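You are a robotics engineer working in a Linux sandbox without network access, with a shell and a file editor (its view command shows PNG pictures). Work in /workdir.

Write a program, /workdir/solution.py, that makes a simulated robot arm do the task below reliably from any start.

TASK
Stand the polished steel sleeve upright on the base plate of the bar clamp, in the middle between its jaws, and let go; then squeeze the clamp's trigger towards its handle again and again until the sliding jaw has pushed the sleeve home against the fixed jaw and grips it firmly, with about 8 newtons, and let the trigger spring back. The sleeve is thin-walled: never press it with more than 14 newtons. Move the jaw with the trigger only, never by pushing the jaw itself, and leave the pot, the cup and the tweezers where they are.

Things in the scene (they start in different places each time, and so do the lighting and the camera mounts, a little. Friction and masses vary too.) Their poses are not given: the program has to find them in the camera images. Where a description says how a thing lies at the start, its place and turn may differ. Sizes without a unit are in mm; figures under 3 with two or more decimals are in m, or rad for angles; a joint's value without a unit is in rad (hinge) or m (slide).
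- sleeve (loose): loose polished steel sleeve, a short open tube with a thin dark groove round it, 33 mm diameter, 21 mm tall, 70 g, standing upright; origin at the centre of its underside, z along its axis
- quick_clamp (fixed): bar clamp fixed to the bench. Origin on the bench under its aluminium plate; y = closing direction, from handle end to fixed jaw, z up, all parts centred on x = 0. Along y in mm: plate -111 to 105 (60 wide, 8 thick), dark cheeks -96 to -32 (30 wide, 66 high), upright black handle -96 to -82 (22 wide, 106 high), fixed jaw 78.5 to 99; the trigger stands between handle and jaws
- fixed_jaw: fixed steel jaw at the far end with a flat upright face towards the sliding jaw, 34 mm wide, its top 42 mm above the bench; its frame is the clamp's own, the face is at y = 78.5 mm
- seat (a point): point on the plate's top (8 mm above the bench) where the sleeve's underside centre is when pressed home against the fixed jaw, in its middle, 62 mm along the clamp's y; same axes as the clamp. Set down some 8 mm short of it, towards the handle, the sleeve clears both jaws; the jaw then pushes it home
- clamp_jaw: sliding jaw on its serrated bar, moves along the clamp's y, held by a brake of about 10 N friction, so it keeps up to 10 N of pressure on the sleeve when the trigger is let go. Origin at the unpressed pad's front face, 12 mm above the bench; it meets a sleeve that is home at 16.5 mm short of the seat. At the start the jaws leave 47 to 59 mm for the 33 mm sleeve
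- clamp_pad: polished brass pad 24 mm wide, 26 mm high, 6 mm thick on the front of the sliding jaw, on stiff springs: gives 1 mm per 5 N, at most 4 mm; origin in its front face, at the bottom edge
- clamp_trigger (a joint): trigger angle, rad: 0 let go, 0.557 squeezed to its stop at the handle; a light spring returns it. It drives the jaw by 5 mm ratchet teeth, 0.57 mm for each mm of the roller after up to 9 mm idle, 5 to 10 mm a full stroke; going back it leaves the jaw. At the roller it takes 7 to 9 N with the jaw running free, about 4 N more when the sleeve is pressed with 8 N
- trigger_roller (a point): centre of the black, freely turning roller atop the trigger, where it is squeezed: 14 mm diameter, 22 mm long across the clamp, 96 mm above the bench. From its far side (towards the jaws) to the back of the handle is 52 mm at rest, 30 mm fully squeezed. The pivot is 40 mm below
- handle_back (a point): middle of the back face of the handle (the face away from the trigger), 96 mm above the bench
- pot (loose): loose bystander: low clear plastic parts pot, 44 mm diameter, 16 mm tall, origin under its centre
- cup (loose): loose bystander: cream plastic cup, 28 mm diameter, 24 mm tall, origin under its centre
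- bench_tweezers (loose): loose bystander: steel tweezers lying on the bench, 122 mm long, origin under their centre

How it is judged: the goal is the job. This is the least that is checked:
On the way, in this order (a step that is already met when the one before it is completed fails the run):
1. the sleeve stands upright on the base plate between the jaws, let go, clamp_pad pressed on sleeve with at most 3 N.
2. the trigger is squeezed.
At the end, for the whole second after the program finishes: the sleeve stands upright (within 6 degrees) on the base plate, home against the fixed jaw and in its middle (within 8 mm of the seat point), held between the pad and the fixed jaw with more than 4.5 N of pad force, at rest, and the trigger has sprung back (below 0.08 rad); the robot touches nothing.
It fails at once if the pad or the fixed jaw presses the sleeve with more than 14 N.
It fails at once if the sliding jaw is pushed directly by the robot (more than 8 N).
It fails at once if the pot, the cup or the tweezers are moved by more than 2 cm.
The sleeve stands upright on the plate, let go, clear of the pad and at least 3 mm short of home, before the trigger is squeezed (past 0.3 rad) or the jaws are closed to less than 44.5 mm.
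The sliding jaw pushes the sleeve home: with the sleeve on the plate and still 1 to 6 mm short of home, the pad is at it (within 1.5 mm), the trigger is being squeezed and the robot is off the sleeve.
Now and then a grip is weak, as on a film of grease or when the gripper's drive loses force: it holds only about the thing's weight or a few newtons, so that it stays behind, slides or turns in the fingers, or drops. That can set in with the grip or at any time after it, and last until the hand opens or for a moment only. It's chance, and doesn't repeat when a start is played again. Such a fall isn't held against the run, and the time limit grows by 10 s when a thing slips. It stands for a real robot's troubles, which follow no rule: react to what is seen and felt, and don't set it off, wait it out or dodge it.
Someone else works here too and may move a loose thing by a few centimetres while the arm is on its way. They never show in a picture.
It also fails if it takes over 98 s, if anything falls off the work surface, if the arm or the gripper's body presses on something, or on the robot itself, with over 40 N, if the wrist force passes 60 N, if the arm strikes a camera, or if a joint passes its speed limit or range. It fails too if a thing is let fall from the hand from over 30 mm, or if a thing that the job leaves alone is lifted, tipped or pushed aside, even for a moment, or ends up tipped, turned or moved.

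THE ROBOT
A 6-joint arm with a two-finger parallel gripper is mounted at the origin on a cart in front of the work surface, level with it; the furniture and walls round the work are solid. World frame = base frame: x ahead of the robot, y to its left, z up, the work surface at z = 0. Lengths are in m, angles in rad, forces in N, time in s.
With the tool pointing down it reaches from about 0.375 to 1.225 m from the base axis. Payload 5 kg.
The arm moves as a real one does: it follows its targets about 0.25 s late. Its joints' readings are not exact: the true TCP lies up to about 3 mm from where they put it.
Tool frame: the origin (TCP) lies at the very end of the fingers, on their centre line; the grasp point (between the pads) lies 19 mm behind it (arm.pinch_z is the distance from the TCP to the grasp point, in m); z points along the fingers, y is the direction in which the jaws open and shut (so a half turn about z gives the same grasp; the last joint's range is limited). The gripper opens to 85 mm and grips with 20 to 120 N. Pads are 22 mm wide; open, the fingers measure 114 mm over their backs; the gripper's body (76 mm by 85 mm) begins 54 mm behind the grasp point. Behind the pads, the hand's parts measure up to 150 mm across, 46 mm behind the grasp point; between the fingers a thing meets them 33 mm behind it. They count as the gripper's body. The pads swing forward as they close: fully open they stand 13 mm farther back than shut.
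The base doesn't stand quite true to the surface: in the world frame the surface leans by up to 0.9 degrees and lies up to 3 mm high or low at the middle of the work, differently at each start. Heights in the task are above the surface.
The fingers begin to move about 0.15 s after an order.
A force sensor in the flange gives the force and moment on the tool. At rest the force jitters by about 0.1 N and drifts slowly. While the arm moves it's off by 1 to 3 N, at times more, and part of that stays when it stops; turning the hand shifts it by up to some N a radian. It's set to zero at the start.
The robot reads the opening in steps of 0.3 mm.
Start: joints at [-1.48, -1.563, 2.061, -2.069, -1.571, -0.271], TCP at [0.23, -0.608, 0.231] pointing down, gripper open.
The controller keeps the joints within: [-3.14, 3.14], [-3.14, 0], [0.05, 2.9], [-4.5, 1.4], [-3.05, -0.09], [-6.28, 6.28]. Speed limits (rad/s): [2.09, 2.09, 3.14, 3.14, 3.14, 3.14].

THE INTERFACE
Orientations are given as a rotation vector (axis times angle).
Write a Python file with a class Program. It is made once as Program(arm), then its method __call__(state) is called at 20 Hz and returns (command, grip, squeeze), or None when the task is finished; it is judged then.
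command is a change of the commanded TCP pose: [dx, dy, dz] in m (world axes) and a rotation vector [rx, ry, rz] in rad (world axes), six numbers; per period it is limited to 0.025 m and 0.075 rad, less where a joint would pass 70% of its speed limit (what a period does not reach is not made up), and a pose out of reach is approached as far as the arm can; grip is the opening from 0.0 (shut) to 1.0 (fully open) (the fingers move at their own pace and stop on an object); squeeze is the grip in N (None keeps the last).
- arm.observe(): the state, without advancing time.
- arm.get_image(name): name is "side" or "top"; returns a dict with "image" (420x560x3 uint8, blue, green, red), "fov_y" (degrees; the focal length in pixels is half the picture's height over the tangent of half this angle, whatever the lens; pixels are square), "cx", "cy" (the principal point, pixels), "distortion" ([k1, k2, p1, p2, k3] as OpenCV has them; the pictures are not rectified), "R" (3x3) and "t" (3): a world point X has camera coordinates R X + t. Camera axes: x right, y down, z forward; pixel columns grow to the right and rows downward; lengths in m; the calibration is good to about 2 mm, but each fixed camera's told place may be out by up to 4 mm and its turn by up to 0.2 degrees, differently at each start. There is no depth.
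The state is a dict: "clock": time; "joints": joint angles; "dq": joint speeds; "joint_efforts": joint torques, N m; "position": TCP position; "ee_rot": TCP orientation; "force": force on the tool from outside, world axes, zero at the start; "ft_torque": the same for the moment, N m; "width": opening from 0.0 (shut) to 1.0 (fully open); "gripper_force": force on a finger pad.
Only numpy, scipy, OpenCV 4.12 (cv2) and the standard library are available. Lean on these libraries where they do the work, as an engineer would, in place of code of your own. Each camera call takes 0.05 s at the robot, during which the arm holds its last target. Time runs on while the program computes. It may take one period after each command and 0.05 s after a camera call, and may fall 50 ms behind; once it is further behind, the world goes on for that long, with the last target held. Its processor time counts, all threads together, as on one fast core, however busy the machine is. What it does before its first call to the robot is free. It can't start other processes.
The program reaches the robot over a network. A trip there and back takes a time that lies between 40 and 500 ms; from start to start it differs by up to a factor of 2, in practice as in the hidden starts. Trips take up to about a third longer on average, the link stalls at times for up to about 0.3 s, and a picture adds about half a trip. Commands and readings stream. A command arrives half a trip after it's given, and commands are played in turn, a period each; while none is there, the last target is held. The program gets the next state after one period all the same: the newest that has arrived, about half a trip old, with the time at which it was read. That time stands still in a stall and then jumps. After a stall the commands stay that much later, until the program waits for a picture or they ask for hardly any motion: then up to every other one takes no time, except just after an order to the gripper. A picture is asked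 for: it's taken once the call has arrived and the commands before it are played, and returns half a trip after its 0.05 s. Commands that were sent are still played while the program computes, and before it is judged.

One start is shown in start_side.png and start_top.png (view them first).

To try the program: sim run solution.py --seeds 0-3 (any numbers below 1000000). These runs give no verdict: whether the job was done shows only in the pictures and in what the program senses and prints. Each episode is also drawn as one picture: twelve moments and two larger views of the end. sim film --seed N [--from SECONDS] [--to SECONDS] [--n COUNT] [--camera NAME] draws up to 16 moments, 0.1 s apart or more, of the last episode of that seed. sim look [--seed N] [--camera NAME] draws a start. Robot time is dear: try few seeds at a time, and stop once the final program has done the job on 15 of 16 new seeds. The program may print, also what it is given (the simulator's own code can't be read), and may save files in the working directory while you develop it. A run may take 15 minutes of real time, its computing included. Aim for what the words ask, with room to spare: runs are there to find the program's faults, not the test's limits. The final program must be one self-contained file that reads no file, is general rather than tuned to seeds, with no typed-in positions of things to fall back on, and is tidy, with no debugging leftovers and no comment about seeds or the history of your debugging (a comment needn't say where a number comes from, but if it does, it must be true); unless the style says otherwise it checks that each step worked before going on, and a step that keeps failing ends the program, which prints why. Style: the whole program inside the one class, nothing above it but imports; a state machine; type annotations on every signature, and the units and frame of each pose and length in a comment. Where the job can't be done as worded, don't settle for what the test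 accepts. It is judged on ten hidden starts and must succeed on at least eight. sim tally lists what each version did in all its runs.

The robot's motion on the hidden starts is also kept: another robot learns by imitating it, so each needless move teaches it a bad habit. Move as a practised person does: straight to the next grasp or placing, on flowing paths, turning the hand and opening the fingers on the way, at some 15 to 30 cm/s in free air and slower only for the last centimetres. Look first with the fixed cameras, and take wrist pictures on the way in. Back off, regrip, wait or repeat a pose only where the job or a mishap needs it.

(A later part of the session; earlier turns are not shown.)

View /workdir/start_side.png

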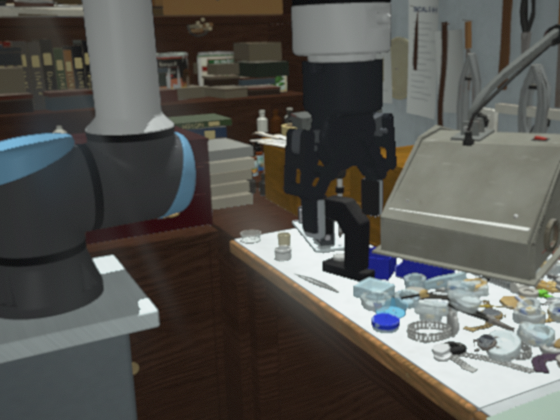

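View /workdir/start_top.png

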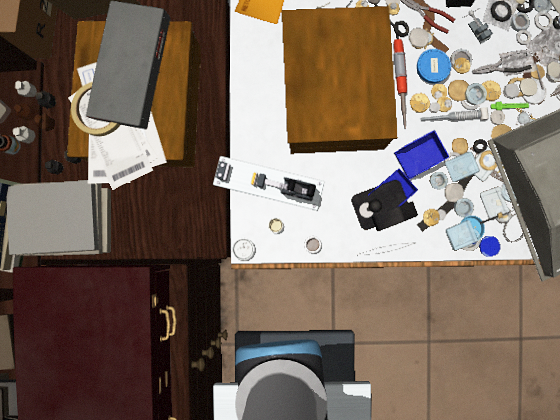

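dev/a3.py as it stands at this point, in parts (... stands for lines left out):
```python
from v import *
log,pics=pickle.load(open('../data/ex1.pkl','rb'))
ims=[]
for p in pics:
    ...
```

```bash
cd /workdir/dev; cat > a4.py <<'E'
from v import *
log,pics=pickle.load(open('../data/ex1.pkl','rb'))
last=None
for i,l in enumerate(log):
    if l['tag'] in('close','down','open','sq1','sq2','sq3') and (i%2==0) or l['tag']=='carry' and i%8==0:
        print(l['tag'],'%.2f %.2f cmd %.1f w %.2f gf %.2f'%(i*.05,l['clock'],l['grip']*85,l['width']*85,l['gripper_force']),np.round(l['force'],1),'z %.1f'%(l['position'][2]*1000))
E
python3 a4.py
```

```bash
cd /workdir/dev; cat > a5.py <<'E'
from v import *
log,pics=pickle.load(open('../data/ex1.pkl','rb'))
np.set_printoptions(suppress=True,linewidth=200)
def edge(c,p,h):
    im=c['image'].astype('f4'); B=(im[...,0]-im[...,2])
    a=np.arange(72)*np.pi/36; r=np.arange(.035,.06,.0002)
    P=np.stack([p[0]+r*np.cos(a)[:,None],p[1]+r*np.sin(a)[:,None],0*a[:,None]*r+p[2]+h],-1)
    v=samp(B,c,P); k=(v>32).sum(1); return a,r[np.minimum(k,len(r)-1)]
for h in (.31,.32,.33,.34,.35):
  print(h)
  for p in pics[:7]+pics[-1:]:
    s=p['st']; a,r=edge(p['top'],s['position'],h); a=a-s['joints'][0]
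    A=np.c_[a*0+1,np.cos(a),np.sin(a),np.cos(2*a),np.sin(2*a)]; x=np.linalg.lstsq(A,r,rcond=None)[0]
    q=s['joints'][0]
    print('  ',p['tag'],np.round(s['position'],3),round(q,2),np.round(x*1000,2),np.round((r-A@x).std()*1000,2), 'world',np.round(1000*np.array([x[1]*np.cos(q)-x[2]*np.sin(q),x[1]*np.sin(q)+x[2]*np.cos(q)]),2))
ims=[cv2.resize(p['side']['image'][40:300,200:400],None,fx=3,fy=3,interpolation=cv2.INTER_CUBIC) for p in [pics[i] for i in (1,2,3,4,6,7)]]
cv2.imwrite('../z2.png',np.vstack([np.hstack(ims[i:i+3]) for i in range(0,len(ims),3)]))
E
python3 a5.py
```

View /workdir/z2.png

```text
close 8.60 10.11 cmd 50.0 w 55.09 gf 0.00 [-6.7 -1.9  0.6] z 6.4
close 8.70 10.21 cmd 40.0 w 55.09 gf 0.00 [-6.5 -1.8  0.4] z 6.2
close 8.80 10.31 cmd 39.6 w 55.09 gf 0.00 [-6.4 -2.1  0.3] z 6.1
close 8.90 10.41 cmd 39.2 w 50.38 gf 0.00 [-6.5 -2.   0.5] z 6.0
close 9.00 10.51 cmd 38.8 w 40.36 gf 0.00 [-6.5 -1.9  0.6] z 6.1
close 9.10 10.61 cmd 38.4 w 39.48 gf 0.00 [-6.5 -2.   0.4] z 6.0
close 9.20 10.71 cmd 38.0 w 39.18 gf 0.00 [-6.4 -1.9  0.4] z 6.0
close 9.30 10.81 cmd 37.6 w 38.89 gf 0.00 [-6.4 -1.9  0.6] z 6.1
close 9.40 10.91 cmd 37.2 w 38.30 gf 0.00 [-6.2 -1.9  0.6] z 6.0
close 9.50 11.01 cmd 36.8 w 38.01 gf 0.00 [-6.4 -1.9  0.5] z 6.0
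close 9.60 11.11 cmd 36.4 w 37.71 gf 0.14 [-6.7 -2.2  0.7] z 6.0
close 9.70 11.21 cmd 36.0 w 37.12 gf 0.13 [-6.5 -2.2  0.7] z 6.0
close 9.80 11.31 cmd 35.6 w 36.83 gf 0.14 [-6.7 -2.2  0.6] z 6.0
close 9.90 11.41 cmd 35.2 w 36.53 gf 0.14 [-6.5 -2.4  0.7] z 6.0
close 10.00 11.51 cmd 34.8 w 35.94 gf 0.13 [-6.6 -2.2  0.6] z 6.0
close 10.10 11.61 cmd 34.4 w 35.65 gf 0.14 [-6.7 -2.3  0.7] z 6.0
close 10.20 11.71 cmd 34.0 w 35.35 gf 0.14 [-6.6 -2.2  0.8] z 6.0
close 10.30 11.81 cmd 33.6 w 34.76 gf 0.14 [-6.5 -2.2  0.6] z 6.1
close 10.40 11.91 cmd 33.2 w 34.47 gf 0.13 [-6.6 -2.3  0.8] z 6.0
close 10.50 12.01 cmd 32.8 w 33.88 gf 0.14 [-6.5 -2.4  0.5] z 6.0
close 10.60 12.11 cmd 32.4 w 33.59 gf 0.13 [-6.4 -2.3  0.7] z 6.0
close 10.70 12.21 cmd 32.0 w 33.29 gf 0.13 [-6.7 -2.2  0.8] z 6.1
close 10.80 12.31 cmd 31.6 w 32.70 gf 0.13 [-6.6 -2.2  0.7] z 6.0
close 10.90 12.41 cmd 31.2 w 32.41 gf 0.91 [-6.8 -2.   0.9] z 6.0
close 11.00 12.51 cmd 30.8 w 32.11 gf 5.62 [-6.8 -1.7  1.9] z 6.0
close 11.10 12.61 cmd 30.4 w 31.82 gf 11.71 [-7.2 -1.7  3. ] z 6.1
close 11.20 12.71 cmd 30.0 w 31.52 gf 18.35 [-7.3 -1.6  3.8] z 6.1
close 11.30 12.81 cmd 29.6 w 31.52 gf 19.68 [-7.2 -1.3  4. ] z 6.1
close 11.40 12.91 cmd 29.2 w 31.52 gf 19.75 [-6.7 -2.   2.4] z 6.1
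close 11.50 13.01 cmd 28.8 w 31.52 gf 19.78 [-6.5 -1.9  2.6] z 6.1
close 11.60 13.11 cmd 28.4 w 31.82 gf 14.79 [-6.3 -1.9  1.5] z 6.1
close 11.70 13.21 cmd 28.0 w 31.82 gf 13.66 [-6.3 -2.   1.6] z 6.1
close 11.80 13.31 cmd 28.0 w 31.82 gf 13.63 [-6.3 -1.9  1.5] z 6.1
close 11.90 13.41 cmd 28.0 w 31.82 gf 13.63 [-6.4 -2.2  1.5] z 6.1
close 12.00 13.51 cmd 0.0 w 31.82 gf 13.63 [-6.4 -2.   1.6] z 6.1
close 12.10 13.61 cmd 0.0 w 31.82 gf 13.63 [-6.3 -1.9  1.6] z 6.1
close 12.20 13.71 cmd 0.0 w 31.82 gf 13.63 [-6.4 -2.   1.7] z 6.1
close 12.30 13.81 cmd 0.0 w 31.82 gf 13.63 [-6.6 -1.9  1.5] z 6.1
close 12.40 13.91 cmd 0.0 w 31.82 gf 13.63 [-6.4 -2.   1.7] z 6.1
close 12.50 14.01 cmd 0.0 w 31.82 gf 13.63 [-6.5 -1.9  1.6] z 6.1
close 12.60 14.11 cmd 0.0 w 31.82 gf 13.63 [-6.4 -1.9  1.6] z 6.1
carry 12.80 14.31 cmd 0.0 w 31.82 gf 13.62 [-6.3 -2.   1.4] z 6.1
carry 13.20 14.71 cmd 0.0 w 31.82 gf 13.41 [-6.8 -1.8 -1.1] z 38.8
carry 13.60 15.11 cmd 0.0 w 31.82 gf 13.41 [-6.7 -1.5 -0.4] z 67.8
carry 14.00 15.51 cmd 0.0 w 31.82 gf 13.41 [-3.8 -0.7 -1.1] z 69.9
carry 14.40 15.91 cmd 0.0 w 31.82 gf 13.41 [-0.8  1.2 -1.7] z 70.0
carry 14.80 16.31 cmd 0.0 w 31.82 gf 13.41 [-0.2 -0.9 -0.9] z 70.0
carry 15.20 16.71 cmd 0.0 w 31.82 gf 13.41 [ 2.3 -0.3 -1.1] z 70.0
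carry 15.60 17.42 cmd 0.0 w 31.82 gf 13.41 [ 2.5 -1.4 -1.1] z 69.9
carry 16.00 17.82 cmd 0.0 w 31.82 gf 13.63 [ 2.6 -1.1 -0.5] z 61.4
carry 16.40 18.22 cmd 0.0 w 31.82 gf 13.64 [ 2.1 -2.  -1. ] z 40.7
down 16.60 18.42 cmd 0.0 w 31.82 gf 13.64 [ 2.4 -1.2 -0.5] z 30.9
down 16.70 18.52 cmd 0.0 w 31.82 gf 13.64 [ 2.7 -1.3 -0.7] z 27.1
down 16.80 18.62 cmd 0.0 w 31.82 gf 13.64 [ 2.6 -0.9 -0.9] z 24.7
down 16.90 18.72 cmd 0.0 w 31.82 gf 13.64 [ 2.6 -1.  -0.8] z 23.2
down 17.00 18.82 cmd 0.0 w 31.82 gf 13.64 [ 2.5 -0.6 -0.9] z 22.3
down 17.10 18.92 cmd 0.0 w 31.82 gf 13.64 [ 3.1 -1.2 -0.9] z 21.5
down 17.20 19.02 cmd 0.0 w 31.82 gf 13.64 [ 3.  -1.7 -1. ] z 20.7
down 17.30 19.12 cmd 0.0 w 31.82 gf 13.64 [ 3.1 -1.2 -0.5] z 19.9
down 17.40 19.22 cmd 0.0 w 31.82 gf 13.64 [ 2.9 -0.8 -0.6] z 19.0
down 17.50 19.32 cmd 0.0 w 31.82 gf 13.64 [ 2.7 -1.1 -1.1] z 18.0
down 17.60 19.42 cmd 0.0 w 31.82 gf 13.64 [ 2.7 -1.2 -0.9] z 17.1
down 17.70 19.52 cmd 0.0 w 31.82 gf 13.64 [ 3.  -1.  -0.6] z 16.1
down 17.80 19.62 cmd 0.0 w 31.82 gf 13.64 [ 3.3 -0.7 -0.6] z 15.3
down 17.90 19.72 cmd 0.0 w 31.82 gf 13.84 [ 2.7 -1.2  1.8] z 14.7
down 18.00 19.82 cmd 0.0 w 31.82 gf 14.11 [ 2.6 -1.3  2.1] z 14.2
down 18.10 19.92 cmd 0.0 w 31.82 gf 14.23 [ 2.8 -1.3  1.9] z 13.9
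down 18.20 20.02 cmd 0.0 w 31.82 gf 14.29 [ 2.7 -1.1  1.9] z 13.8
down 18.30 20.12 cmd 0.0 w 31.82 gf 14.32 [ 2.6 -1.   2.1] z 13.7
open 18.40 20.22 cmd 50.0 w 31.82 gf 14.33 [ 2.7 -1.1  2.1] z 13.6
open 18.50 20.32 cmd 50.0 w 31.82 gf 14.34 [ 2.8 -1.1  2.2] z 13.6
open 18.60 20.42 cmd 50.0 w 34.18 gf 0.00 [ 2.9 -0.9  0.5] z 13.6
open 18.70 20.52 cmd 50.0 w 48.61 gf 0.00 [ 3.  -0.9  0.5] z 13.6
open 18.80 20.62 cmd 50.0 w 50.08 gf 0.00 [ 3.1 -0.8  0.3] z 13.5
open 18.90 20.72 cmd 50.0 w 50.08 gf 0.00 [ 3.1 -0.9  0.5] z 13.5
open 19.00 20.82 cmd 50.0 w 50.08 gf 0.00 [ 3.2 -0.9  0.4] z 13.5
open 19.10 20.92 cmd 50.0 w 50.08 gf 0.00 [ 2.7 -0.9 -0.4] z 13.8
open 19.20 21.02 cmd 50.0 w 50.08 gf 0.00 [ 2.8 -0.8 -0.7] z 16.2
open 19.30 21.12 cmd 50.0 w 50.08 gf 0.00 [ 3.3 -0.8 -1.3] z 23.1
open 19.40 21.22 cmd 50.0 w 50.08 gf 0.00 [ 4.  -1.7 -0.2] z 34.8
open 19.50 21.32 cmd 50.0 w 50.08 gf 0.00 [ 2.3 -0.3 -1. ] z 50.5
open 19.60 21.42 cmd 50.0 w 50.08 gf 0.00 [ 3.1 -0.1  0.2] z 68.4
open 19.70 21.52 cmd 85.0 w 50.08 gf 0.00 [ 2.3 -1.3 -0.4] z 86.3
open 19.80 21.62 cmd 85.0 w 50.08 gf 0.00 [ 2.7 -0.7  0.2] z 101.9
open 19.90 21.72 cmd 85.0 w 50.08 gf 0.00 [ 2.8 -1.1  0.5] z 112.8
open 20.00 21.82 cmd 85.0 w 59.51 gf 0.00 [ 3.6 -0.5  0.3] z 118.9
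open 20.10 21.92 cmd 85.0 w 73.36 gf 0.00 [ 2.6 -0.6  0.8] z 122.1
open 20.20 22.02 cmd 85.0 w 84.55 gf 0.00 [ 2.6 -0.2 -0.3] z 123.6
open 20.30 22.12 cmd 85.0 w 85.14 gf 0.00 [ 2.6 -0.6 -0.2] z 124.4
open 20.40 22.22 cmd 85.0 w 85.14 gf 0.00 [ 1.8  0.  -0.1] z 124.7
open 20.50 22.32 cmd 85.0 w 85.14 gf 0.00 [1.8 1.1 0.4] z 124.9
open 20.60 22.42 cmd 85.0 w 85.14 gf 0.00 [ 0.2  0.6 -0.5] z 124.9
open 20.70 22.52 cmd 85.0 w 85.14 gf 0.00 [-0.   1.8  0.3] z 125.0
open 20.80 22.62 cmd 85.0 w 85.14 gf 0.00 [-2.2  0.3  0.4] z 125.0
open 20.90 22.72 cmd 85.0 w 85.14 gf 0.00 [-1.5  0.4 -0.1] z 125.0
open 21.00 22.82 cmd 85.0 w 85.14 gf 0.00 [-2.   1.4 -0.3] z 125.0
open 21.10 22.92 cmd 85.0 w 85.14 gf 0.00 [-3.7  0.6  0.8] z 125.0
open 21.20 23.02 cmd 85.0 w 85.14 gf 0.00 [-5.1  0.9 -0.1] z 125.0
open 21.30 23.12 cmd 85.0 w 85.14 gf 0.00 [-5.3  0.4 -0. ] z 125.0
open 21.40 23.22 cmd 85.0 w 85.14 gf 0.00 [-5.6 -0.5  0.4] z 125.0
open 21.50 23.32 cmd 85.0 w 85.14 gf 0.00 [-5.7 -0.9 -0.3] z 125.0
open 21.60 23.42 cmd 85.0 w 85.14 gf 0.00 [-6.2 -1.   0.1] z 125.0
open 21.70 23.52 cmd 85.0 w 85.14 gf 0.00 [-6.8 -0.9 -0.3] z 125.0
open 21.80 23.62 cmd 85.0 w 85.14 gf 0.00 [-6.9 -2.3 -0.5] z 125.0
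open 21.90 23.72 cmd 85.0 w 85.14 gf 0.00 [-7.5 -2.3  0.4] z 125.0
open 22.00 23.82 cmd 85.0 w 85.14 gf 0.00 [-6.7 -2.4 -0.3] z 125.0
open 22.10 23.92 cmd 85.0 w 85.14 gf 0.00 [-7.1 -2.5 -0.5] z 125.0
open 22.20 24.02 cmd 85.0 w 85.14 gf 0.00 [-7.4 -2.  -0.7] z 125.0
open 22.30 24.43 cmd 85.0 w 85.14 gf 0.00 [-6.9 -2.5 -0.3] z 125.0
open 22.40 24.52 cmd 85.0 w 85.14 gf 0.00 [-7.  -2.5 -0.3] z 125.0
open 22.50 24.62 cmd 85.0 w 85.14 gf 0.00 [-6.7 -2.3  0.1] z 124.5
open 22.60 24.73 cmd 85.0 w 85.14 gf 0.00 [-8.2 -2.2  0.3] z 123.0
open 22.70 24.82 cmd 85.0 w 85.14 gf 0.00 [-7.4 -2.3 -0.4] z 120.2
open 22.80 24.93 cmd 85.0 w 85.14 gf 0.00 [-7.5 -2.4  0.2] z 116.4
open 22.90 25.02 cmd 85.0 w 85.14 gf 0.00 [-6.9 -3.  -0.3] z 111.6
open 23.00 25.12 cmd 85.0 w 85.14 gf 0.00 [-7.4 -2.8 -0.1] z 106.2
open 23.10 25.23 cmd 85.0 w 85.14 gf 0.00 [-7.  -3.3  0.2] z 100.5
open 23.20 25.32 cmd 85.0 w 85.14 gf 0.00 [-7.8 -2.3  0.4] z 94.9
open 23.30 25.43 cmd 85.0 w 85.14 gf 0.00 [-7.1 -2.6 -0.4] z 89.7
open 23.40 25.52 cmd 85.0 w 85.14 gf 0.00 [-7.2 -2.8 -0. ] z 85.2
open 23.50 25.62 cmd 85.0 w 85.14 gf 0.00 [-7.3 -2.9  0.2] z 82.0
open 23.60 25.73 cmd 85.0 w 85.14 gf 0.00 [-7.7 -2.3  0.7] z 80.0
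open 23.70 25.82 cmd 85.0 w 85.14 gf 0.00 [-7.6 -2.5  0.2] z 79.0
open 23.80 25.93 cmd 85.0 w 85.14 gf 0.00 [-7.3 -2.6  0.2] z 78.5
open 23.90 26.02 cmd 85.0 w 85.14 gf 0.00 [-7.4 -2.4  0.5] z 78.2
open 24.00 26.12 cmd 85.0 w 85.14 gf 0.00 [-6.9 -2.5  0.4] z 78.1
sq1 24.10 26.23 cmd 84.4 w 85.14 gf 0.00 [-7.2 -2.5  0.2] z 78.1
sq1 24.20 26.64 cmd 83.2 w 85.14 gf 0.00 [-7.3 -2.7 -0.1] z 78.1
sq1 24.30 26.74 cmd 82.0 w 85.14 gf 0.00 [-7.4 -2.5 -0. ] z 78.0
sq1 24.40 26.84 cmd 80.8 w 83.96 gf 0.00 [-7.5 -2.6  0.1] z 78.0
sq1 24.50 26.92 cmd 79.6 w 83.08 gf 0.00 [-7.4 -2.7 -0.1] z 78.0
sq1 24.60 26.92 cmd 78.4 w 83.08 gf 0.00 [-7.4 -2.7 -0.1] z 78.0
sq1 24.70 27.14 cmd 77.2 w 80.72 gf 0.00 [-7.4 -2.8 -0.1] z 78.0
sq1 24.80 27.24 cmd 76.0 w 80.72 gf 0.00 [-7.4 -2.5  0.1] z 78.0
sq1 24.90 27.34 cmd 74.8 w 80.43 gf 0.00 [-7.3 -2.6  0.1] z 78.0
sq1 25.00 27.44 cmd 73.6 w 79.25 gf 0.00 [-7.6 -2.5  0. ] z 78.0
sq1 25.10 27.54 cmd 72.4 w 77.78 gf 0.00 [-7.2 -2.7 -0.1] z 78.0
sq1 25.20 27.64 cmd 71.2 w 76.60 gf 0.00 [-7.4 -2.6 -0.1] z 78.0
sq1 25.30 27.74 cmd 70.0 w 75.42 gf 0.00 [-7.4 -2.7 -0.1] z 78.0
sq1 25.40 27.84 cmd 68.8 w 74.24 gf 0.00 [-7.4 -2.7 -0.1] z 78.0
sq1 25.50 27.94 cmd 67.6 w 73.06 gf 0.00 [-7.4 -2.8 -0.1] z 78.0
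sq1 25.60 28.04 cmd 66.4 w 71.89 gf 0.00 [-7.3 -2.7  0. ] z 78.0
sq1 25.70 28.14 cmd 65.2 w 70.71 gf 0.00 [-7.4 -2.5 -0.1] z 78.0
sq1 25.80 28.24 cmd 64.0 w 69.53 gf 0.00 [-7.4 -2.7 -0. ] z 78.0
sq1 25.90 28.34 cmd 62.8 w 68.35 gf 0.00 [-7.4 -2.5  0.1] z 78.0
sq1 26.00 28.44 cmd 61.6 w 67.17 gf 0.00 [-7.3 -2.6  0. ] z 78.0
sq1 26.10 28.54 cmd 60.4 w 65.99 gf 0.00 [-7.2 -2.7 -0.1] z 78.0
sq1 26.20 28.64 cmd 59.2 w 64.81 gf 0.95 [-7.1 -0.7  0.1] z 78.0
sq1 26.30 28.74 cmd 58.0 w 63.64 gf 0.97 [-7.  -0.7  0.1] z 78.1
sq1 26.40 28.84 cmd 56.8 w 62.46 gf 0.98 [-6.9 -0.4  0. ] z 78.0
sq1 26.50 28.94 cmd 55.6 w 60.99 gf 0.99 [-6.8 -0.5  0.2] z 78.0
sq1 26.60 29.04 cmd 54.4 w 59.81 gf 1.00 [-6.9 -0.5  0. ] z 78.0
sq1 26.70 29.14 cmd 53.2 w 58.63 gf 1.00 [-6.7 -0.7  0.1] z 78.0
sq1 26.80 29.24 cmd 52.0 w 57.45 gf 1.01 [-6.8 -0.7  0. ] z 78.0
sq1 26.90 29.34 cmd 50.8 w 56.27 gf 1.02 [-6.8 -0.5  0.1] z 78.0
sq1 27.00 29.44 cmd 49.6 w 55.09 gf 1.02 [-6.9 -0.6 -0.2] z 78.0
sq1 27.10 29.54 cmd 48.4 w 53.91 gf 1.03 [-6.9 -0.4 -0. ] z 78.0
sq1 27.20 29.64 cmd 47.2 w 52.74 gf 1.04 [-6.8 -0.5 -0.2] z 78.0
sq1 27.30 29.74 cmd 46.0 w 51.56 gf 1.10 [-6.6 -0.2 -0.1] z 78.0
sq1 27.40 29.84 cmd 44.8 w 50.38 gf 3.01 [-6.   3.3 -0. ] z 78.0
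sq1 27.50 29.94 cmd 43.6 w 49.20 gf 3.54 [-5.6  4.5 -0.1] z 78.0
sq1 27.60 30.04 cmd 42.4 w 48.02 gf 3.52 [-5.7  4.2  0.1] z 78.0
sq1 27.70 30.14 cmd 41.2 w 46.84 gf 3.52 [-5.6  4.4  0.1] z 78.0
sq1 27.80 30.15 cmd 40.0 w 46.84 gf 3.76 [-5.6  4.7  0.2] z 78.0
sq1 27.90 30.34 cmd 38.8 w 44.49 gf 3.54 [-5.4  4.4  0.1] z 78.0
sq1 28.00 30.44 cmd 37.6 w 43.31 gf 3.55 [-5.3  4.4  0.2] z 78.0
sq1 28.10 30.54 cmd 36.4 w 41.84 gf 3.56 [-5.2  4.4  0.1] z 78.0
sq1 28.20 30.64 cmd 35.2 w 40.66 gf 3.57 [-5.4  4.5  0. ] z 78.0
sq1 28.30 30.74 cmd 34.0 w 39.48 gf 3.58 [-5.6  4.7  0.2] z 78.0
sq1 28.40 30.84 cmd 32.8 w 38.30 gf 6.39 [-8.8 -1.7  2.4] z 78.0
sq1 28.50 30.94 cmd 31.6 w 37.42 gf 10.09 [-13.1  -9.4   5.1] z 78.1
sq1 28.60 31.04 cmd 31.0 w 36.24 gf 13.86 [-16.3 -16.4   6.9] z 78.3
sq1 28.70 31.14 cmd 31.0 w 35.06 gf 18.27 [-19.7 -23.2  10.2] z 78.3
sq1 28.80 31.24 cmd 31.0 w 34.76 gf 18.90 [-19.4 -22.8   9.9] z 78.4
sq1 28.90 31.34 cmd 31.0 w 34.76 gf 18.89 [-19.5 -22.9  10.1] z 78.4
sq1 29.00 31.44 cmd 31.0 w 34.76 gf 18.89 [-19.3 -22.9  10. ] z 78.4
sq1 29.10 31.54 cmd 85.0 w 34.76 gf 18.89 [-19.4 -22.8  10.1] z 78.4
sq1 29.20 32.15 cmd 85.0 w 34.76 gf 18.91 [-19.3 -22.9  10.1] z 78.4
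sq1 29.30 32.25 cmd 85.0 w 34.76 gf 18.92 [-19.3 -22.9   9.9] z 78.4
sq1 29.40 32.35 cmd 85.0 w 45.37 gf 0.75 [-7.4 -1.  -0.2] z 78.0
sq1 29.50 32.45 cmd 85.0 w 60.10 gf 0.61 [-6.9 -1.2 -0.3] z 78.0
sq1 29.60 32.55 cmd 85.0 w 73.95 gf 0.00 [-7.3 -2.5 -0.1] z 78.0
sq1 29.70 32.65 cmd 85.0 w 84.85 gf 0.00 [-7.2 -2.6  0.1] z 78.1
sq1 29.80 32.75 cmd 85.0 w 85.14 gf 0.00 [-7.1 -2.5  0. ] z 78.0
sq1 29.90 32.85 cmd 85.0 w 85.14 gf 0.00 [-7.5 -2.6  0. ] z 78.0
sq1 30.00 32.95 cmd 85.0 w 85.14 gf 0.00 [-7.1 -2.4 -0.1] z 78.0
sq1 30.10 33.05 cmd 85.0 w 85.14 gf 0.00 [-7.2 -2.4  0.1] z 78.0
sq1 30.20 33.15 cmd 85.0 w 85.14 gf 0.00 [-7.2 -2.4  0.1] z 78.0
sq2 30.30 33.25 cmd 84.2 w 85.14 gf 0.00 [-7.3 -2.3  0.1] z 78.0
sq2 30.40 33.35 cmd 83.4 w 85.14 gf 0.00 [-7.1 -2.5  0. ] z 78.1
sq2 30.50 33.45 cmd 82.6 w 84.55 gf 0.00 [-7.4 -2.3  0. ] z 78.0
sq2 30.60 33.55 cmd 81.8 w 83.96 gf 0.00 [-7.2 -2.4 -0.1] z 78.0
sq2 30.70 33.65 cmd 81.0 w 83.08 gf 0.00 [-7.3 -2.3  0. ] z 78.0
sq2 30.80 33.75 cmd 80.2 w 82.20 gf 0.00 [-7.2 -2.6 -0. ] z 78.0
sq2 30.90 33.85 cmd 79.4 w 81.61 gf 0.00 [-7.4 -2.5 -0.1] z 78.0
sq2 31.00 33.95 cmd 78.6 w 80.72 gf 0.00 [-7.3 -2.4  0. ] z 78.0
sq2 31.10 34.05 cmd 77.8 w 79.84 gf 0.00 [-7.4 -2.5  0. ] z 78.0
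sq2 31.20 34.15 cmd 77.0 w 78.96 gf 0.00 [-7.  -2.4 -0. ] z 78.0
sq2 31.30 34.25 cmd 76.2 w 78.37 gf 0.00 [-7.3 -2.5  0.1] z 78.0
sq2 31.40 34.35 cmd 75.4 w 77.48 gf 0.00 [-7.1 -2.5 -0. ] z 78.0
sq2 31.50 34.45 cmd 74.6 w 76.60 gf 0.00 [-7.4 -2.6 -0.1] z 78.0
sq2 31.60 34.55 cmd 73.8 w 76.01 gf 0.00 [-7.2 -2.5 -0. ] z 78.0
sq2 31.70 34.65 cmd 73.0 w 75.13 gf 0.00 [-7.2 -2.6  0.1] z 78.0
sq2 31.80 34.75 cmd 72.2 w 74.24 gf 0.00 [-7.2 -2.4 -0. ] z 78.0
sq2 31.90 34.85 cmd 71.4 w 73.36 gf 0.00 [-7.1 -2.4 -0.1] z 78.0
sq2 32.00 34.95 cmd 70.6 w 72.77 gf 0.00 [-7.2 -2.5 -0. ] z 78.0
sq2 32.10 35.05 cmd 69.8 w 71.89 gf 0.00 [-7.2 -2.5 -0. ] z 78.0
sq2 32.20 35.15 cmd 69.0 w 71.00 gf 0.00 [-7.2 -2.5 -0.1] z 78.0
sq2 32.30 35.25 cmd 68.2 w 70.41 gf 0.00 [-7.3 -2.5  0.2] z 78.0
sq2 32.40 35.35 cmd 67.4 w 69.53 gf 0.00 [-7.2 -2.5  0.2] z 78.1
sq2 32.50 35.45 cmd 66.6 w 68.64 gf 0.00 [-7.3 -2.4  0.1] z 78.0
sq2 32.60 35.55 cmd 65.8 w 67.76 gf 0.00 [-7.3 -2.4  0.1] z 78.0
sq2 32.70 35.65 cmd 65.0 w 67.17 gf 0.00 [-7.3 -2.6  0. ] z 78.0
sq2 32.80 35.75 cmd 64.2 w 66.29 gf 0.00 [-7.3 -2.6 -0.1] z 78.0
sq2 32.90 35.85 cmd 63.4 w 65.40 gf 0.55 [-7.1 -1.4  0.1] z 78.1
sq2 33.00 35.95 cmd 62.6 w 64.81 gf 0.88 [-6.9 -0.8  0.2] z 78.0
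sq2 33.10 36.05 cmd 61.8 w 63.93 gf 0.92 [-6.9 -0.9  0.1] z 78.0
sq2 33.20 36.15 cmd 61.0 w 63.05 gf 0.93 [-7.  -0.8  0.3] z 78.0
sq2 33.30 36.25 cmd 60.2 w 62.16 gf 0.93 [-6.8 -0.8  0.2] z 78.0
sq2 33.40 36.35 cmd 59.4 w 61.57 gf 0.94 [-7.  -0.9  0.2] z 78.0
sq2 33.50 36.45 cmd 58.6 w 60.69 gf 0.94 [-6.9 -0.8  0.2] z 78.0
sq2 33.60 36.55 cmd 57.8 w 59.81 gf 0.95 [-6.8 -0.6  0.1] z 78.0
sq2 33.70 36.65 cmd 57.0 w 59.22 gf 0.95 [-7.  -0.7  0. ] z 78.0
sq2 33.80 36.75 cmd 56.2 w 58.33 gf 0.96 [-7.1 -0.7  0.2] z 78.0
sq2 33.90 36.85 cmd 55.4 w 57.45 gf 0.96 [-7.  -0.6  0.3] z 78.0
sq2 34.00 36.95 cmd 54.6 w 56.57 gf 0.97 [-6.6 -0.4  0.3] z 78.0
sq2 34.10 37.05 cmd 53.8 w 55.98 gf 0.97 [-6.8 -0.6  0.2] z 78.0
sq2 34.20 37.15 cmd 53.0 w 55.09 gf 0.98 [-6.9 -0.7  0.3] z 78.0
sq2 34.30 37.25 cmd 52.2 w 54.21 gf 0.98 [-6.7 -0.6  0.1] z 78.0
sq2 34.40 37.35 cmd 51.4 w 53.62 gf 0.99 [-7.  -0.6  0.1] z 78.0
sq2 34.50 37.45 cmd 50.6 w 52.74 gf 0.99 [-6.8 -0.6 -0. ] z 78.0
sq2 34.60 37.55 cmd 49.8 w 51.85 gf 1.00 [-6.6 -0.7  0.1] z 78.0
sq2 34.70 37.65 cmd 49.0 w 50.97 gf 1.01 [-6.7 -0.7  0.4] z 78.0
sq2 34.80 37.75 cmd 48.2 w 50.38 gf 1.01 [-6.6 -0.9  0.1] z 78.0
sq2 34.90 37.85 cmd 47.4 w 49.50 gf 1.53 [-6.6  0.2  0.3] z 78.0
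sq2 35.00 37.95 cmd 46.6 w 48.61 gf 2.74 [-5.9  2.8  0.4] z 78.0
sq2 35.10 38.05 cmd 45.8 w 48.02 gf 3.89 [-5.6  4.9  0.2] z 78.0
sq2 35.20 38.15 cmd 45.0 w 47.14 gf 3.65 [-5.5  4.4  0.2] z 78.0
sq2 35.30 38.25 cmd 44.2 w 46.25 gf 3.65 [-5.5  4.3  0. ] z 78.0
sq2 35.40 38.35 cmd 43.4 w 45.67 gf 3.65 [-5.3  4.4  0.2] z 78.0
sq2 35.50 38.45 cmd 42.6 w 44.78 gf 3.66 [-5.4  4.5  0.1] z 78.0
sq2 35.60 38.55 cmd 41.8 w 43.90 gf 3.66 [-5.4  4.5  0.2] z 78.0
sq2 35.70 38.65 cmd 41.0 w 43.01 gf 3.67 [-5.4  4.5 -0. ] z 78.0
sq2 35.80 38.75 cmd 40.2 w 42.42 gf 3.67 [-5.2  4.6 -0.1] z 78.0
sq2 35.90 38.85 cmd 39.4 w 41.54 gf 3.68 [-5.2  4.4 -0.1] z 78.0
sq2 36.00 38.95 cmd 38.6 w 40.66 gf 3.69 [-5.2  4.6  0.1] z 78.0
sq2 36.10 39.05 cmd 37.8 w 40.07 gf 3.70 [-5.2  4.5  0.3] z 78.0
sq2 36.20 39.15 cmd 37.0 w 39.18 gf 3.82 [-5.4  4.7  0.1] z 78.0
sq2 36.30 39.25 cmd 36.2 w 38.30 gf 6.49 [-8.8 -1.3  2.2] z 78.1
sq2 36.40 39.35 cmd 35.4 w 37.71 gf 8.95 [-11.3  -6.    3.8] z 78.1
sq2 36.50 39.45 cmd 34.6 w 36.83 gf 11.44 [-13.8 -10.9   5.6] z 78.2
sq2 36.60 39.55 cmd 34.6 w 36.24 gf 13.94 [-15.9 -15.4   6.9] z 78.3
sq2 36.70 39.65 cmd 34.6 w 35.35 gf 16.46 [-18.4 -20.    8.7] z 78.3
sq2 36.80 39.75 cmd 34.6 w 35.06 gf 17.77 [-18.5 -20.6   9.3] z 78.4
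sq2 36.90 39.85 cmd 34.6 w 35.06 gf 17.72 [-18.4 -20.6   9.5] z 78.4
sq2 37.00 39.95 cmd 34.6 w 35.06 gf 17.71 [-18.4 -20.5   9.5] z 78.4
sq2 37.10 40.37 cmd 85.0 w 35.06 gf 17.71 [-18.4 -20.4   9.6] z 78.4
sq2 37.20 40.47 cmd 85.0 w 35.06 gf 17.71 [-18.4 -20.3   9.4] z 78.3
sq2 37.30 40.57 cmd 85.0 w 38.59 gf 1.14 [-7.   0.1 -0.1] z 78.2
sq2 37.40 40.67 cmd 85.0 w 53.03 gf 0.59 [-6.7 -0.6  0.1] z 78.0
sq2 37.50 40.77 cmd 85.0 w 67.47 gf 0.00 [-7.3 -2.2  0.2] z 78.0
sq2 37.60 40.87 cmd 85.0 w 81.02 gf 0.00 [-7.2 -1.7  0. ] z 78.0
sq2 37.70 40.97 cmd 85.0 w 84.85 gf 0.00 [-7.1 -2.   0.1] z 78.0
sq2 37.80 41.07 cmd 85.0 w 85.14 gf 0.00 [-7.  -2.1  0.2] z 78.1
sq2 37.90 41.17 cmd 85.0 w 85.14 gf 0.00 [-7.3 -1.9  0.1] z 78.0
sq2 38.00 41.27 cmd 85.0 w 85.14 gf 0.00 [-7.1 -1.9  0.1] z 78.0
sq2 38.10 41.37 cmd 85.0 w 85.14 gf 0.00 [-7.3 -2.  -0. ] z 78.0
sq3 38.20 41.47 cmd 84.6 w 85.14 gf 0.00 [-7.  -2.   0.3] z 78.0
sq3 38.30 41.57 cmd 83.8 w 85.14 gf 0.00 [-7.  -2.1  0.3] z 78.0
sq3 38.40 41.67 cmd 83.0 w 85.14 gf 0.00 [-7.  -2.   0.1] z 78.0
sq3 38.50 41.77 cmd 82.2 w 84.26 gf 0.00 [-7.4 -2.   0.2] z 78.0
sq3 38.60 41.87 cmd 81.4 w 83.38 gf 0.00 [-7.3 -1.9  0.2] z 78.0
sq3 38.70 41.97 cmd 80.6 w 82.79 gf 0.00 [-7.  -2.1  0.2] z 78.0
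sq3 38.80 42.07 cmd 79.8 w 81.90 gf 0.00 [-7.  -1.8  0.2] z 78.0
sq3 38.90 42.17 cmd 79.0 w 81.02 gf 0.00 [-7.1 -2.1  0.1] z 78.0
sq3 39.00 42.27 cmd 78.2 w 80.13 gf 0.00 [-7.1 -2.   0.2] z 78.0
sq3 39.10 42.37 cmd 77.4 w 79.55 gf 0.00 [-7.1 -2.1  0.2] z 78.0
sq3 39.20 42.47 cmd 76.6 w 78.66 gf 0.00 [-7.1 -2.   0.2] z 78.0
sq3 39.30 42.57 cmd 75.8 w 77.78 gf 0.00 [-7.2 -2.1  0. ] z 78.0
sq3 39.40 42.67 cmd 75.0 w 77.19 gf 0.00 [-7.2 -2.1  0.2] z 78.1
sq3 39.50 42.77 cmd 74.2 w 76.30 gf 0.00 [-7.1 -2.   0.2] z 78.0
sq3 39.60 42.87 cmd 73.4 w 75.42 gf 0.00 [-7.  -2.   0.2] z 78.0
sq3 39.70 42.97 cmd 72.6 w 74.54 gf 0.00 [-7.1 -2.   0.1] z 78.0
sq3 39.80 43.07 cmd 71.8 w 73.95 gf 0.00 [-7.2 -2.   0.1] z 78.0
sq3 39.90 43.17 cmd 71.0 w 73.06 gf 0.00 [-7.  -2.1  0.1] z 78.0
sq3 40.00 43.27 cmd 70.2 w 72.18 gf 0.00 [-7.3 -2.   0. ] z 78.0
sq3 40.10 43.37 cmd 69.4 w 71.59 gf 0.00 [-7.2 -2.1  0. ] z 78.0
sq3 40.20 43.47 cmd 68.6 w 70.71 gf 0.00 [-7.  -1.9 -0. ] z 78.1
sq3 40.30 43.57 cmd 67.8 w 69.82 gf 0.00 [-7.2 -2.2  0.3] z 78.0
sq3 40.40 43.67 cmd 67.0 w 68.94 gf 0.00 [-7.2 -2.1  0.2] z 78.0
sq3 40.50 43.77 cmd 66.2 w 68.35 gf 0.00 [-7.2 -2.2  0.1] z 78.0
sq3 40.60 43.87 cmd 65.4 w 67.47 gf 0.00 [-7.2 -2.2  0.3] z 78.0
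sq3 40.70 43.88 cmd 64.6 w 67.47 gf 0.00 [-7.1 -2.2  0.1] z 78.0
sq3 40.80 44.07 cmd 63.8 w 65.99 gf 0.00 [-7.1 -2.   0.1] z 78.0
sq3 40.90 44.17 cmd 63.0 w 65.70 gf 0.00 [-6.9 -2.   0.1] z 78.0
sq3 41.00 44.27 cmd 62.2 w 65.11 gf 0.88 [-6.9 -0.4  0.1] z 78.0
sq3 41.10 44.37 cmd 61.4 w 64.23 gf 0.92 [-6.8 -0.4  0. ] z 78.0
sq3 41.20 44.47 cmd 60.6 w 63.34 gf 0.92 [-7.  -0.4  0.1] z 78.0
sq3 41.30 44.57 cmd 59.8 w 62.75 gf 0.93 [-6.9 -0.3  0.1] z 78.0
sq3 41.40 44.67 cmd 59.0 w 61.87 gf 0.93 [-6.8 -0.3  0.2] z 78.0
sq3 41.50 44.77 cmd 58.2 w 60.99 gf 0.94 [-6.9 -0.3  0.2] z 78.0
sq3 41.60 44.87 cmd 57.4 w 60.40 gf 0.94 [-6.8 -0.4  0.1] z 78.0
sq3 41.70 44.97 cmd 56.6 w 59.51 gf 0.95 [-6.9 -0.4 -0.1] z 78.0
sq3 41.80 45.07 cmd 55.8 w 58.63 gf 0.95 [-6.8 -0.3  0.1] z 78.0
sq3 41.90 45.17 cmd 55.0 w 57.74 gf 0.96 [-6.9 -0.4 -0.1] z 78.0
sq3 42.00 45.27 cmd 54.2 w 57.16 gf 0.97 [-6.9 -0.3  0.1] z 78.0
sq3 42.10 45.35 cmd 53.4 w 56.57 gf 1.06 [-6.7  0.1  0.1] z 78.0
sq3 42.20 45.47 cmd 52.6 w 55.39 gf 0.98 [-6.8 -0.6 -0.1] z 78.0
sq3 42.30 45.57 cmd 51.8 w 54.80 gf 0.98 [-7.  -0.6  0.2] z 78.0
sq3 42.40 45.67 cmd 51.0 w 53.91 gf 0.99 [-6.9 -0.4  0.1] z 78.0
sq3 42.50 45.77 cmd 50.2 w 53.03 gf 0.99 [-6.9 -0.4  0. ] z 78.0
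sq3 42.60 45.87 cmd 49.4 w 52.15 gf 1.00 [-6.7 -0.4  0. ] z 78.0
sq3 42.70 45.97 cmd 48.6 w 51.56 gf 1.00 [-6.8 -0.4  0.1] z 78.0
sq3 42.80 46.07 cmd 47.8 w 50.67 gf 1.01 [-6.9 -0.2 -0.2] z 78.0
sq3 42.90 46.17 cmd 47.0 w 49.79 gf 1.99 [-6.4  1.5  0.1] z 78.0
sq3 43.00 46.27 cmd 46.2 w 49.20 gf 3.19 [-5.8  3.7  0.1] z 78.0
sq3 43.10 46.37 cmd 45.4 w 48.32 gf 3.66 [-5.5  4.8  0.1] z 78.0
sq3 43.20 46.47 cmd 44.6 w 47.43 gf 3.64 [-5.3  4.6 -0.1] z 78.0
sq3 43.30 46.57 cmd 43.8 w 46.84 gf 3.64 [-5.7  4.7  0.3] z 78.0
sq3 43.40 46.67 cmd 43.0 w 45.96 gf 3.65 [-5.6  4.6  0.1] z 78.0
sq3 43.50 46.77 cmd 42.2 w 45.08 gf 3.65 [-5.6  4.6 -0. ] z 78.0
sq3 43.60 46.87 cmd 41.4 w 44.49 gf 3.66 [-5.5  4.7 -0.1] z 78.0
sq3 43.70 46.97 cmd 40.6 w 43.60 gf 3.66 [-5.5  4.7 -0.1] z 78.0
sq3 43.80 47.07 cmd 39.8 w 42.72 gf 3.67 [-5.5  4.7 -0.1] z 78.0
sq3 43.90 47.17 cmd 39.0 w 41.84 gf 3.68 [-5.5  4.7  0.1] z 78.0
sq3 44.00 47.27 cmd 38.2 w 41.25 gf 3.69 [-5.5  4.7 -0. ] z 78.0
sq3 44.10 47.37 cmd 37.4 w 40.36 gf 3.69 [-5.5  4.6  0.1] z 77.9
sq3 44.20 47.47 cmd 36.6 w 39.48 gf 3.70 [-5.6  4.9 -0. ] z 78.0
sq3 44.30 47.57 cmd 35.8 w 38.89 gf 5.30 [-7.3  1.4  1.2] z 78.0
sq3 44.40 47.67 cmd 35.0 w 38.01 gf 7.71 [-10.   -3.8   2.9] z 78.1
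sq3 44.50 47.77 cmd 34.2 w 37.42 gf 10.45 [-12.6  -8.2   4.6] z 78.1
sq3 44.60 47.87 cmd 33.8 w 36.53 gf 12.96 [-14.6 -13.    6.2] z 78.2
sq3 44.70 47.97 cmd 33.8 w 35.94 gf 15.48 [-16.9 -17.5   7.9] z 78.3
sq3 44.80 48.07 cmd 33.8 w 35.06 gf 18.22 [-19.2 -22.4   9.4] z 78.3
sq3 44.90 48.17 cmd 33.8 w 34.76 gf 18.90 [-19.7 -22.9   9.7] z 78.4
sq3 45.00 48.27 cmd 33.8 w 34.76 gf 18.89 [-19.7 -22.6   9.9] z 78.4
sq3 45.10 48.37 cmd 85.0 w 34.76 gf 18.89 [-19.6 -22.6   9.8] z 78.4
sq3 45.20 48.88 cmd 85.0 w 34.76 gf 18.90 [-19.7 -22.6   9.9] z 78.4
sq3 45.30 48.98 cmd 85.0 w 34.76 gf 18.90 [-19.6 -22.7   9.9] z 78.3
sq3 45.40 49.08 cmd 85.0 w 45.37 gf 0.75 [-6.9 -1.7  0.3] z 78.1
sq3 45.50 49.17 cmd 85.0 w 60.10 gf 0.61 [-7.2 -1.3  0.1] z 78.0
sq3 45.60 49.27 cmd 85.0 w 73.95 gf 0.00 [-7.5 -2.8  0.2] z 78.0
sq3 45.70 49.38 cmd 85.0 w 84.85 gf 0.00 [-7.4 -2.7  0.4] z 78.0
sq3 45.80 49.48 cmd 85.0 w 85.14 gf 0.00 [-7.4 -2.7  0.1] z 78.0
sq3 45.90 49.58 cmd 85.0 w 85.14 gf 0.00 [-7.5 -2.7  0.1] z 78.0
sq3 46.00 49.67 cmd 85.0 w 85.14 gf 0.00 [-7.1 -2.7  0.1] z 78.0
sq3 46.10 49.77 cmd 85.0 w 85.14 gf 0.00 [-7.3 -2.6  0.1] z 78.0
sq3 46.20 49.88 cmd 85.0 w 85.14 gf 0.00 [-7.5 -2.6  0.2] z 78.0
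```

```text
0.31
   high [ 0.4  -0.12  0.24] -0.72 [47.13 -1.52  0.51 -0.49  0.76] 0.34 world [-0.8   1.39]
   beside [ 0.455 -0.047  0.13 ] -0.49 [46.97 -1.31  2.08 -0.35  0.08] 0.19 world [-0.17  2.45]
   above [0.485 0.023 0.13 ] -0.32 [46.96 -0.7   2.25 -0.27 -0.44] 0.24 world [0.04 2.36]
   low [0.485 0.023 0.04 ] -0.32 [46.94 -0.35  3.1  -0.27 -0.38] 0.21 world [0.64 3.06]
   held [0.567 0.107 0.07 ] -0.12 [46.49  1.35  3.95 -0.75 -0.5 ] 0.34 world [1.81 3.76]
   trig [ 0.556 -0.015  0.125] -0.34 [46.39  0.85  3.05 -0.72 -0.1 ] 0.29 world [1.83 2.58]
   trig2 [ 0.555 -0.024  0.078] -0.36 [46.38  0.77  2.95 -0.75 -0.09] 0.23 world [1.76 2.49]
   end [ 0.555 -0.024  0.13 ] -0.36 [46.39  0.77  2.79 -0.71 -0.04] 0.27 world [1.71 2.34]
0.32
   high [ 0.4  -0.12  0.24] -0.72 [46.55 -2.09  1.8  -0.46  0.69] 0.36 world [-0.38  2.73]
   beside [ 0.455 -0.047  0.13 ] -0.49 [46.46 -1.71  2.34 -0.33  0.05] 0.17 world [-0.4   2.87]
   above [0.485 0.023 0.13 ] -0.32 [46.47 -1.14  1.82 -0.25 -0.42] 0.25 world [-0.51  2.08]
   low [0.485 0.023 0.04 ] -0.32 [46.48 -0.78  2.67 -0.25 -0.37] 0.21 world [0.09 2.78]
   held [0.567 0.107 0.07 ] -0.12 [46.1   0.11  2.76 -0.7  -0.54] 0.31 world [0.44 2.72]
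   trig [ 0.556 -0.015  0.125] -0.34 [45.92 -0.42  2.67 -0.71 -0.12] 0.27 world [0.51 2.65]
   trig2 [ 0.555 -0.024  0.078] -0.36 [45.9  -0.44  2.71 -0.7  -0.16] 0.26 world [0.54 2.69]
   end [ 0.555 -0.024  0.13 ] -0.36 [45.9  -0.53  2.52 -0.66 -0.07] 0.27 world [0.39 2.54]
0.33
   high [ 0.4  -0.12  0.24] -0.72 [45.95 -2.72  3.08 -0.49  0.62] 0.37 world [-0.01  4.11]
   beside [ 0.455 -0.047  0.13 ] -0.49 [45.96 -2.13  2.58 -0.33  0.03] 0.16 world [-0.66  3.28]
   above [0.485 0.023 0.13 ] -0.32 [45.97 -1.57  1.35 -0.23 -0.4 ] 0.25 world [-1.07  1.77]
   low [0.485 0.023 0.04 ] -0.32 [46.03 -1.14  2.21 -0.24 -0.4 ] 0.19 world [-0.39  2.46]
   held [0.567 0.107 0.07 ] -0.12 [45.68 -1.1   1.48 -0.7  -0.56] 0.34 world [-0.91  1.6 ]
   trig [ 0.556 -0.015  0.125] -0.34 [45.44 -1.7   2.33 -0.66 -0.15] 0.26 world [-0.81  2.77]
   trig2 [ 0.555 -0.024  0.078] -0.36 [45.44 -1.65  2.43 -0.67 -0.2 ] 0.27 world [-0.69  2.85]
   end [ 0.555 -0.024  0.13 ] -0.36 [45.4  -1.82  2.25 -0.63 -0.11] 0.27 world [-0.91  2.75]
0.34
   high [ 0.4  -0.12  0.24] -0.72 [45.31 -3.39  4.35 -0.48  0.55] 0.36 world [0.33 5.51]
   beside [ 0.455 -0.047  0.13 ] -0.49 [45.45 -2.53  2.85 -0.33 -0.01] 0.16 world [-0.89  3.71]
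   above [0.485 0.023 0.13 ] -0.32 [45.49 -1.99  0.88 -0.23 -0.4 ] 0.25 world [-1.61  1.46]
   low [0.485 0.023 0.04 ] -0.32 [45.59 -1.54  1.8  -0.2  -0.41] 0.19 world [-0.9   2.19]
   held [0.567 0.107 0.07 ] -0.12 [45.2  -2.31  0.18 -0.57 -0.49] 0.39 world [-2.27  0.45]
   trig [ 0.556 -0.015  0.125] -0.34 [44.92 -2.96  2.   -0.63 -0.14] 0.27 world [-2.11  2.88]
   trig2 [ 0.555 -0.024  0.078] -0.36 [44.95 -2.92  2.2  -0.65 -0.19] 0.25 world [-1.95  3.09]
   end [ 0.555 -0.024  0.13 ] -0.36 [44.92 -3.1   1.99 -0.58 -0.14] 0.27 world [-2.2   2.96]
0.35
   high [ 0.4  -0.12  0.24] -0.72 [44.66 -3.98  5.65 -0.48  0.42] 0.38 world [0.75 6.87]
   beside [ 0.455 -0.047  0.13 ] -0.49 [44.93 -2.92  3.11 -0.28 -0.05] 0.17 world [-1.1   4.12]
   above [0.485 0.023 0.13 ] -0.32 [45.   -2.41  0.41 -0.23 -0.39] 0.23 world [-2.16  1.14]
   low [0.485 0.023 0.04 ] -0.32 [45.16 -1.91  1.35 -0.21 -0.41] 0.19 world [-1.39  1.89]
   held [0.567 0.107 0.07 ] -0.12 [44.71 -3.56 -1.05 -0.52 -0.44] 0.39 world [-3.66 -0.62]
   trig [ 0.556 -0.015  0.125] -0.34 [44.38 -4.21  1.67 -0.57 -0.15] 0.29 world [-3.4   2.99]
   trig2 [ 0.555 -0.024  0.078] -0.36 [44.47 -4.12  1.93 -0.56 -0.2 ] 0.26 world [-3.17  3.26]
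   end [ 0.555 -0.024  0.13 ] -0.36 [44.38 -4.39  1.7  -0.48 -0.14] 0.27 world [-3.51  3.15]
```

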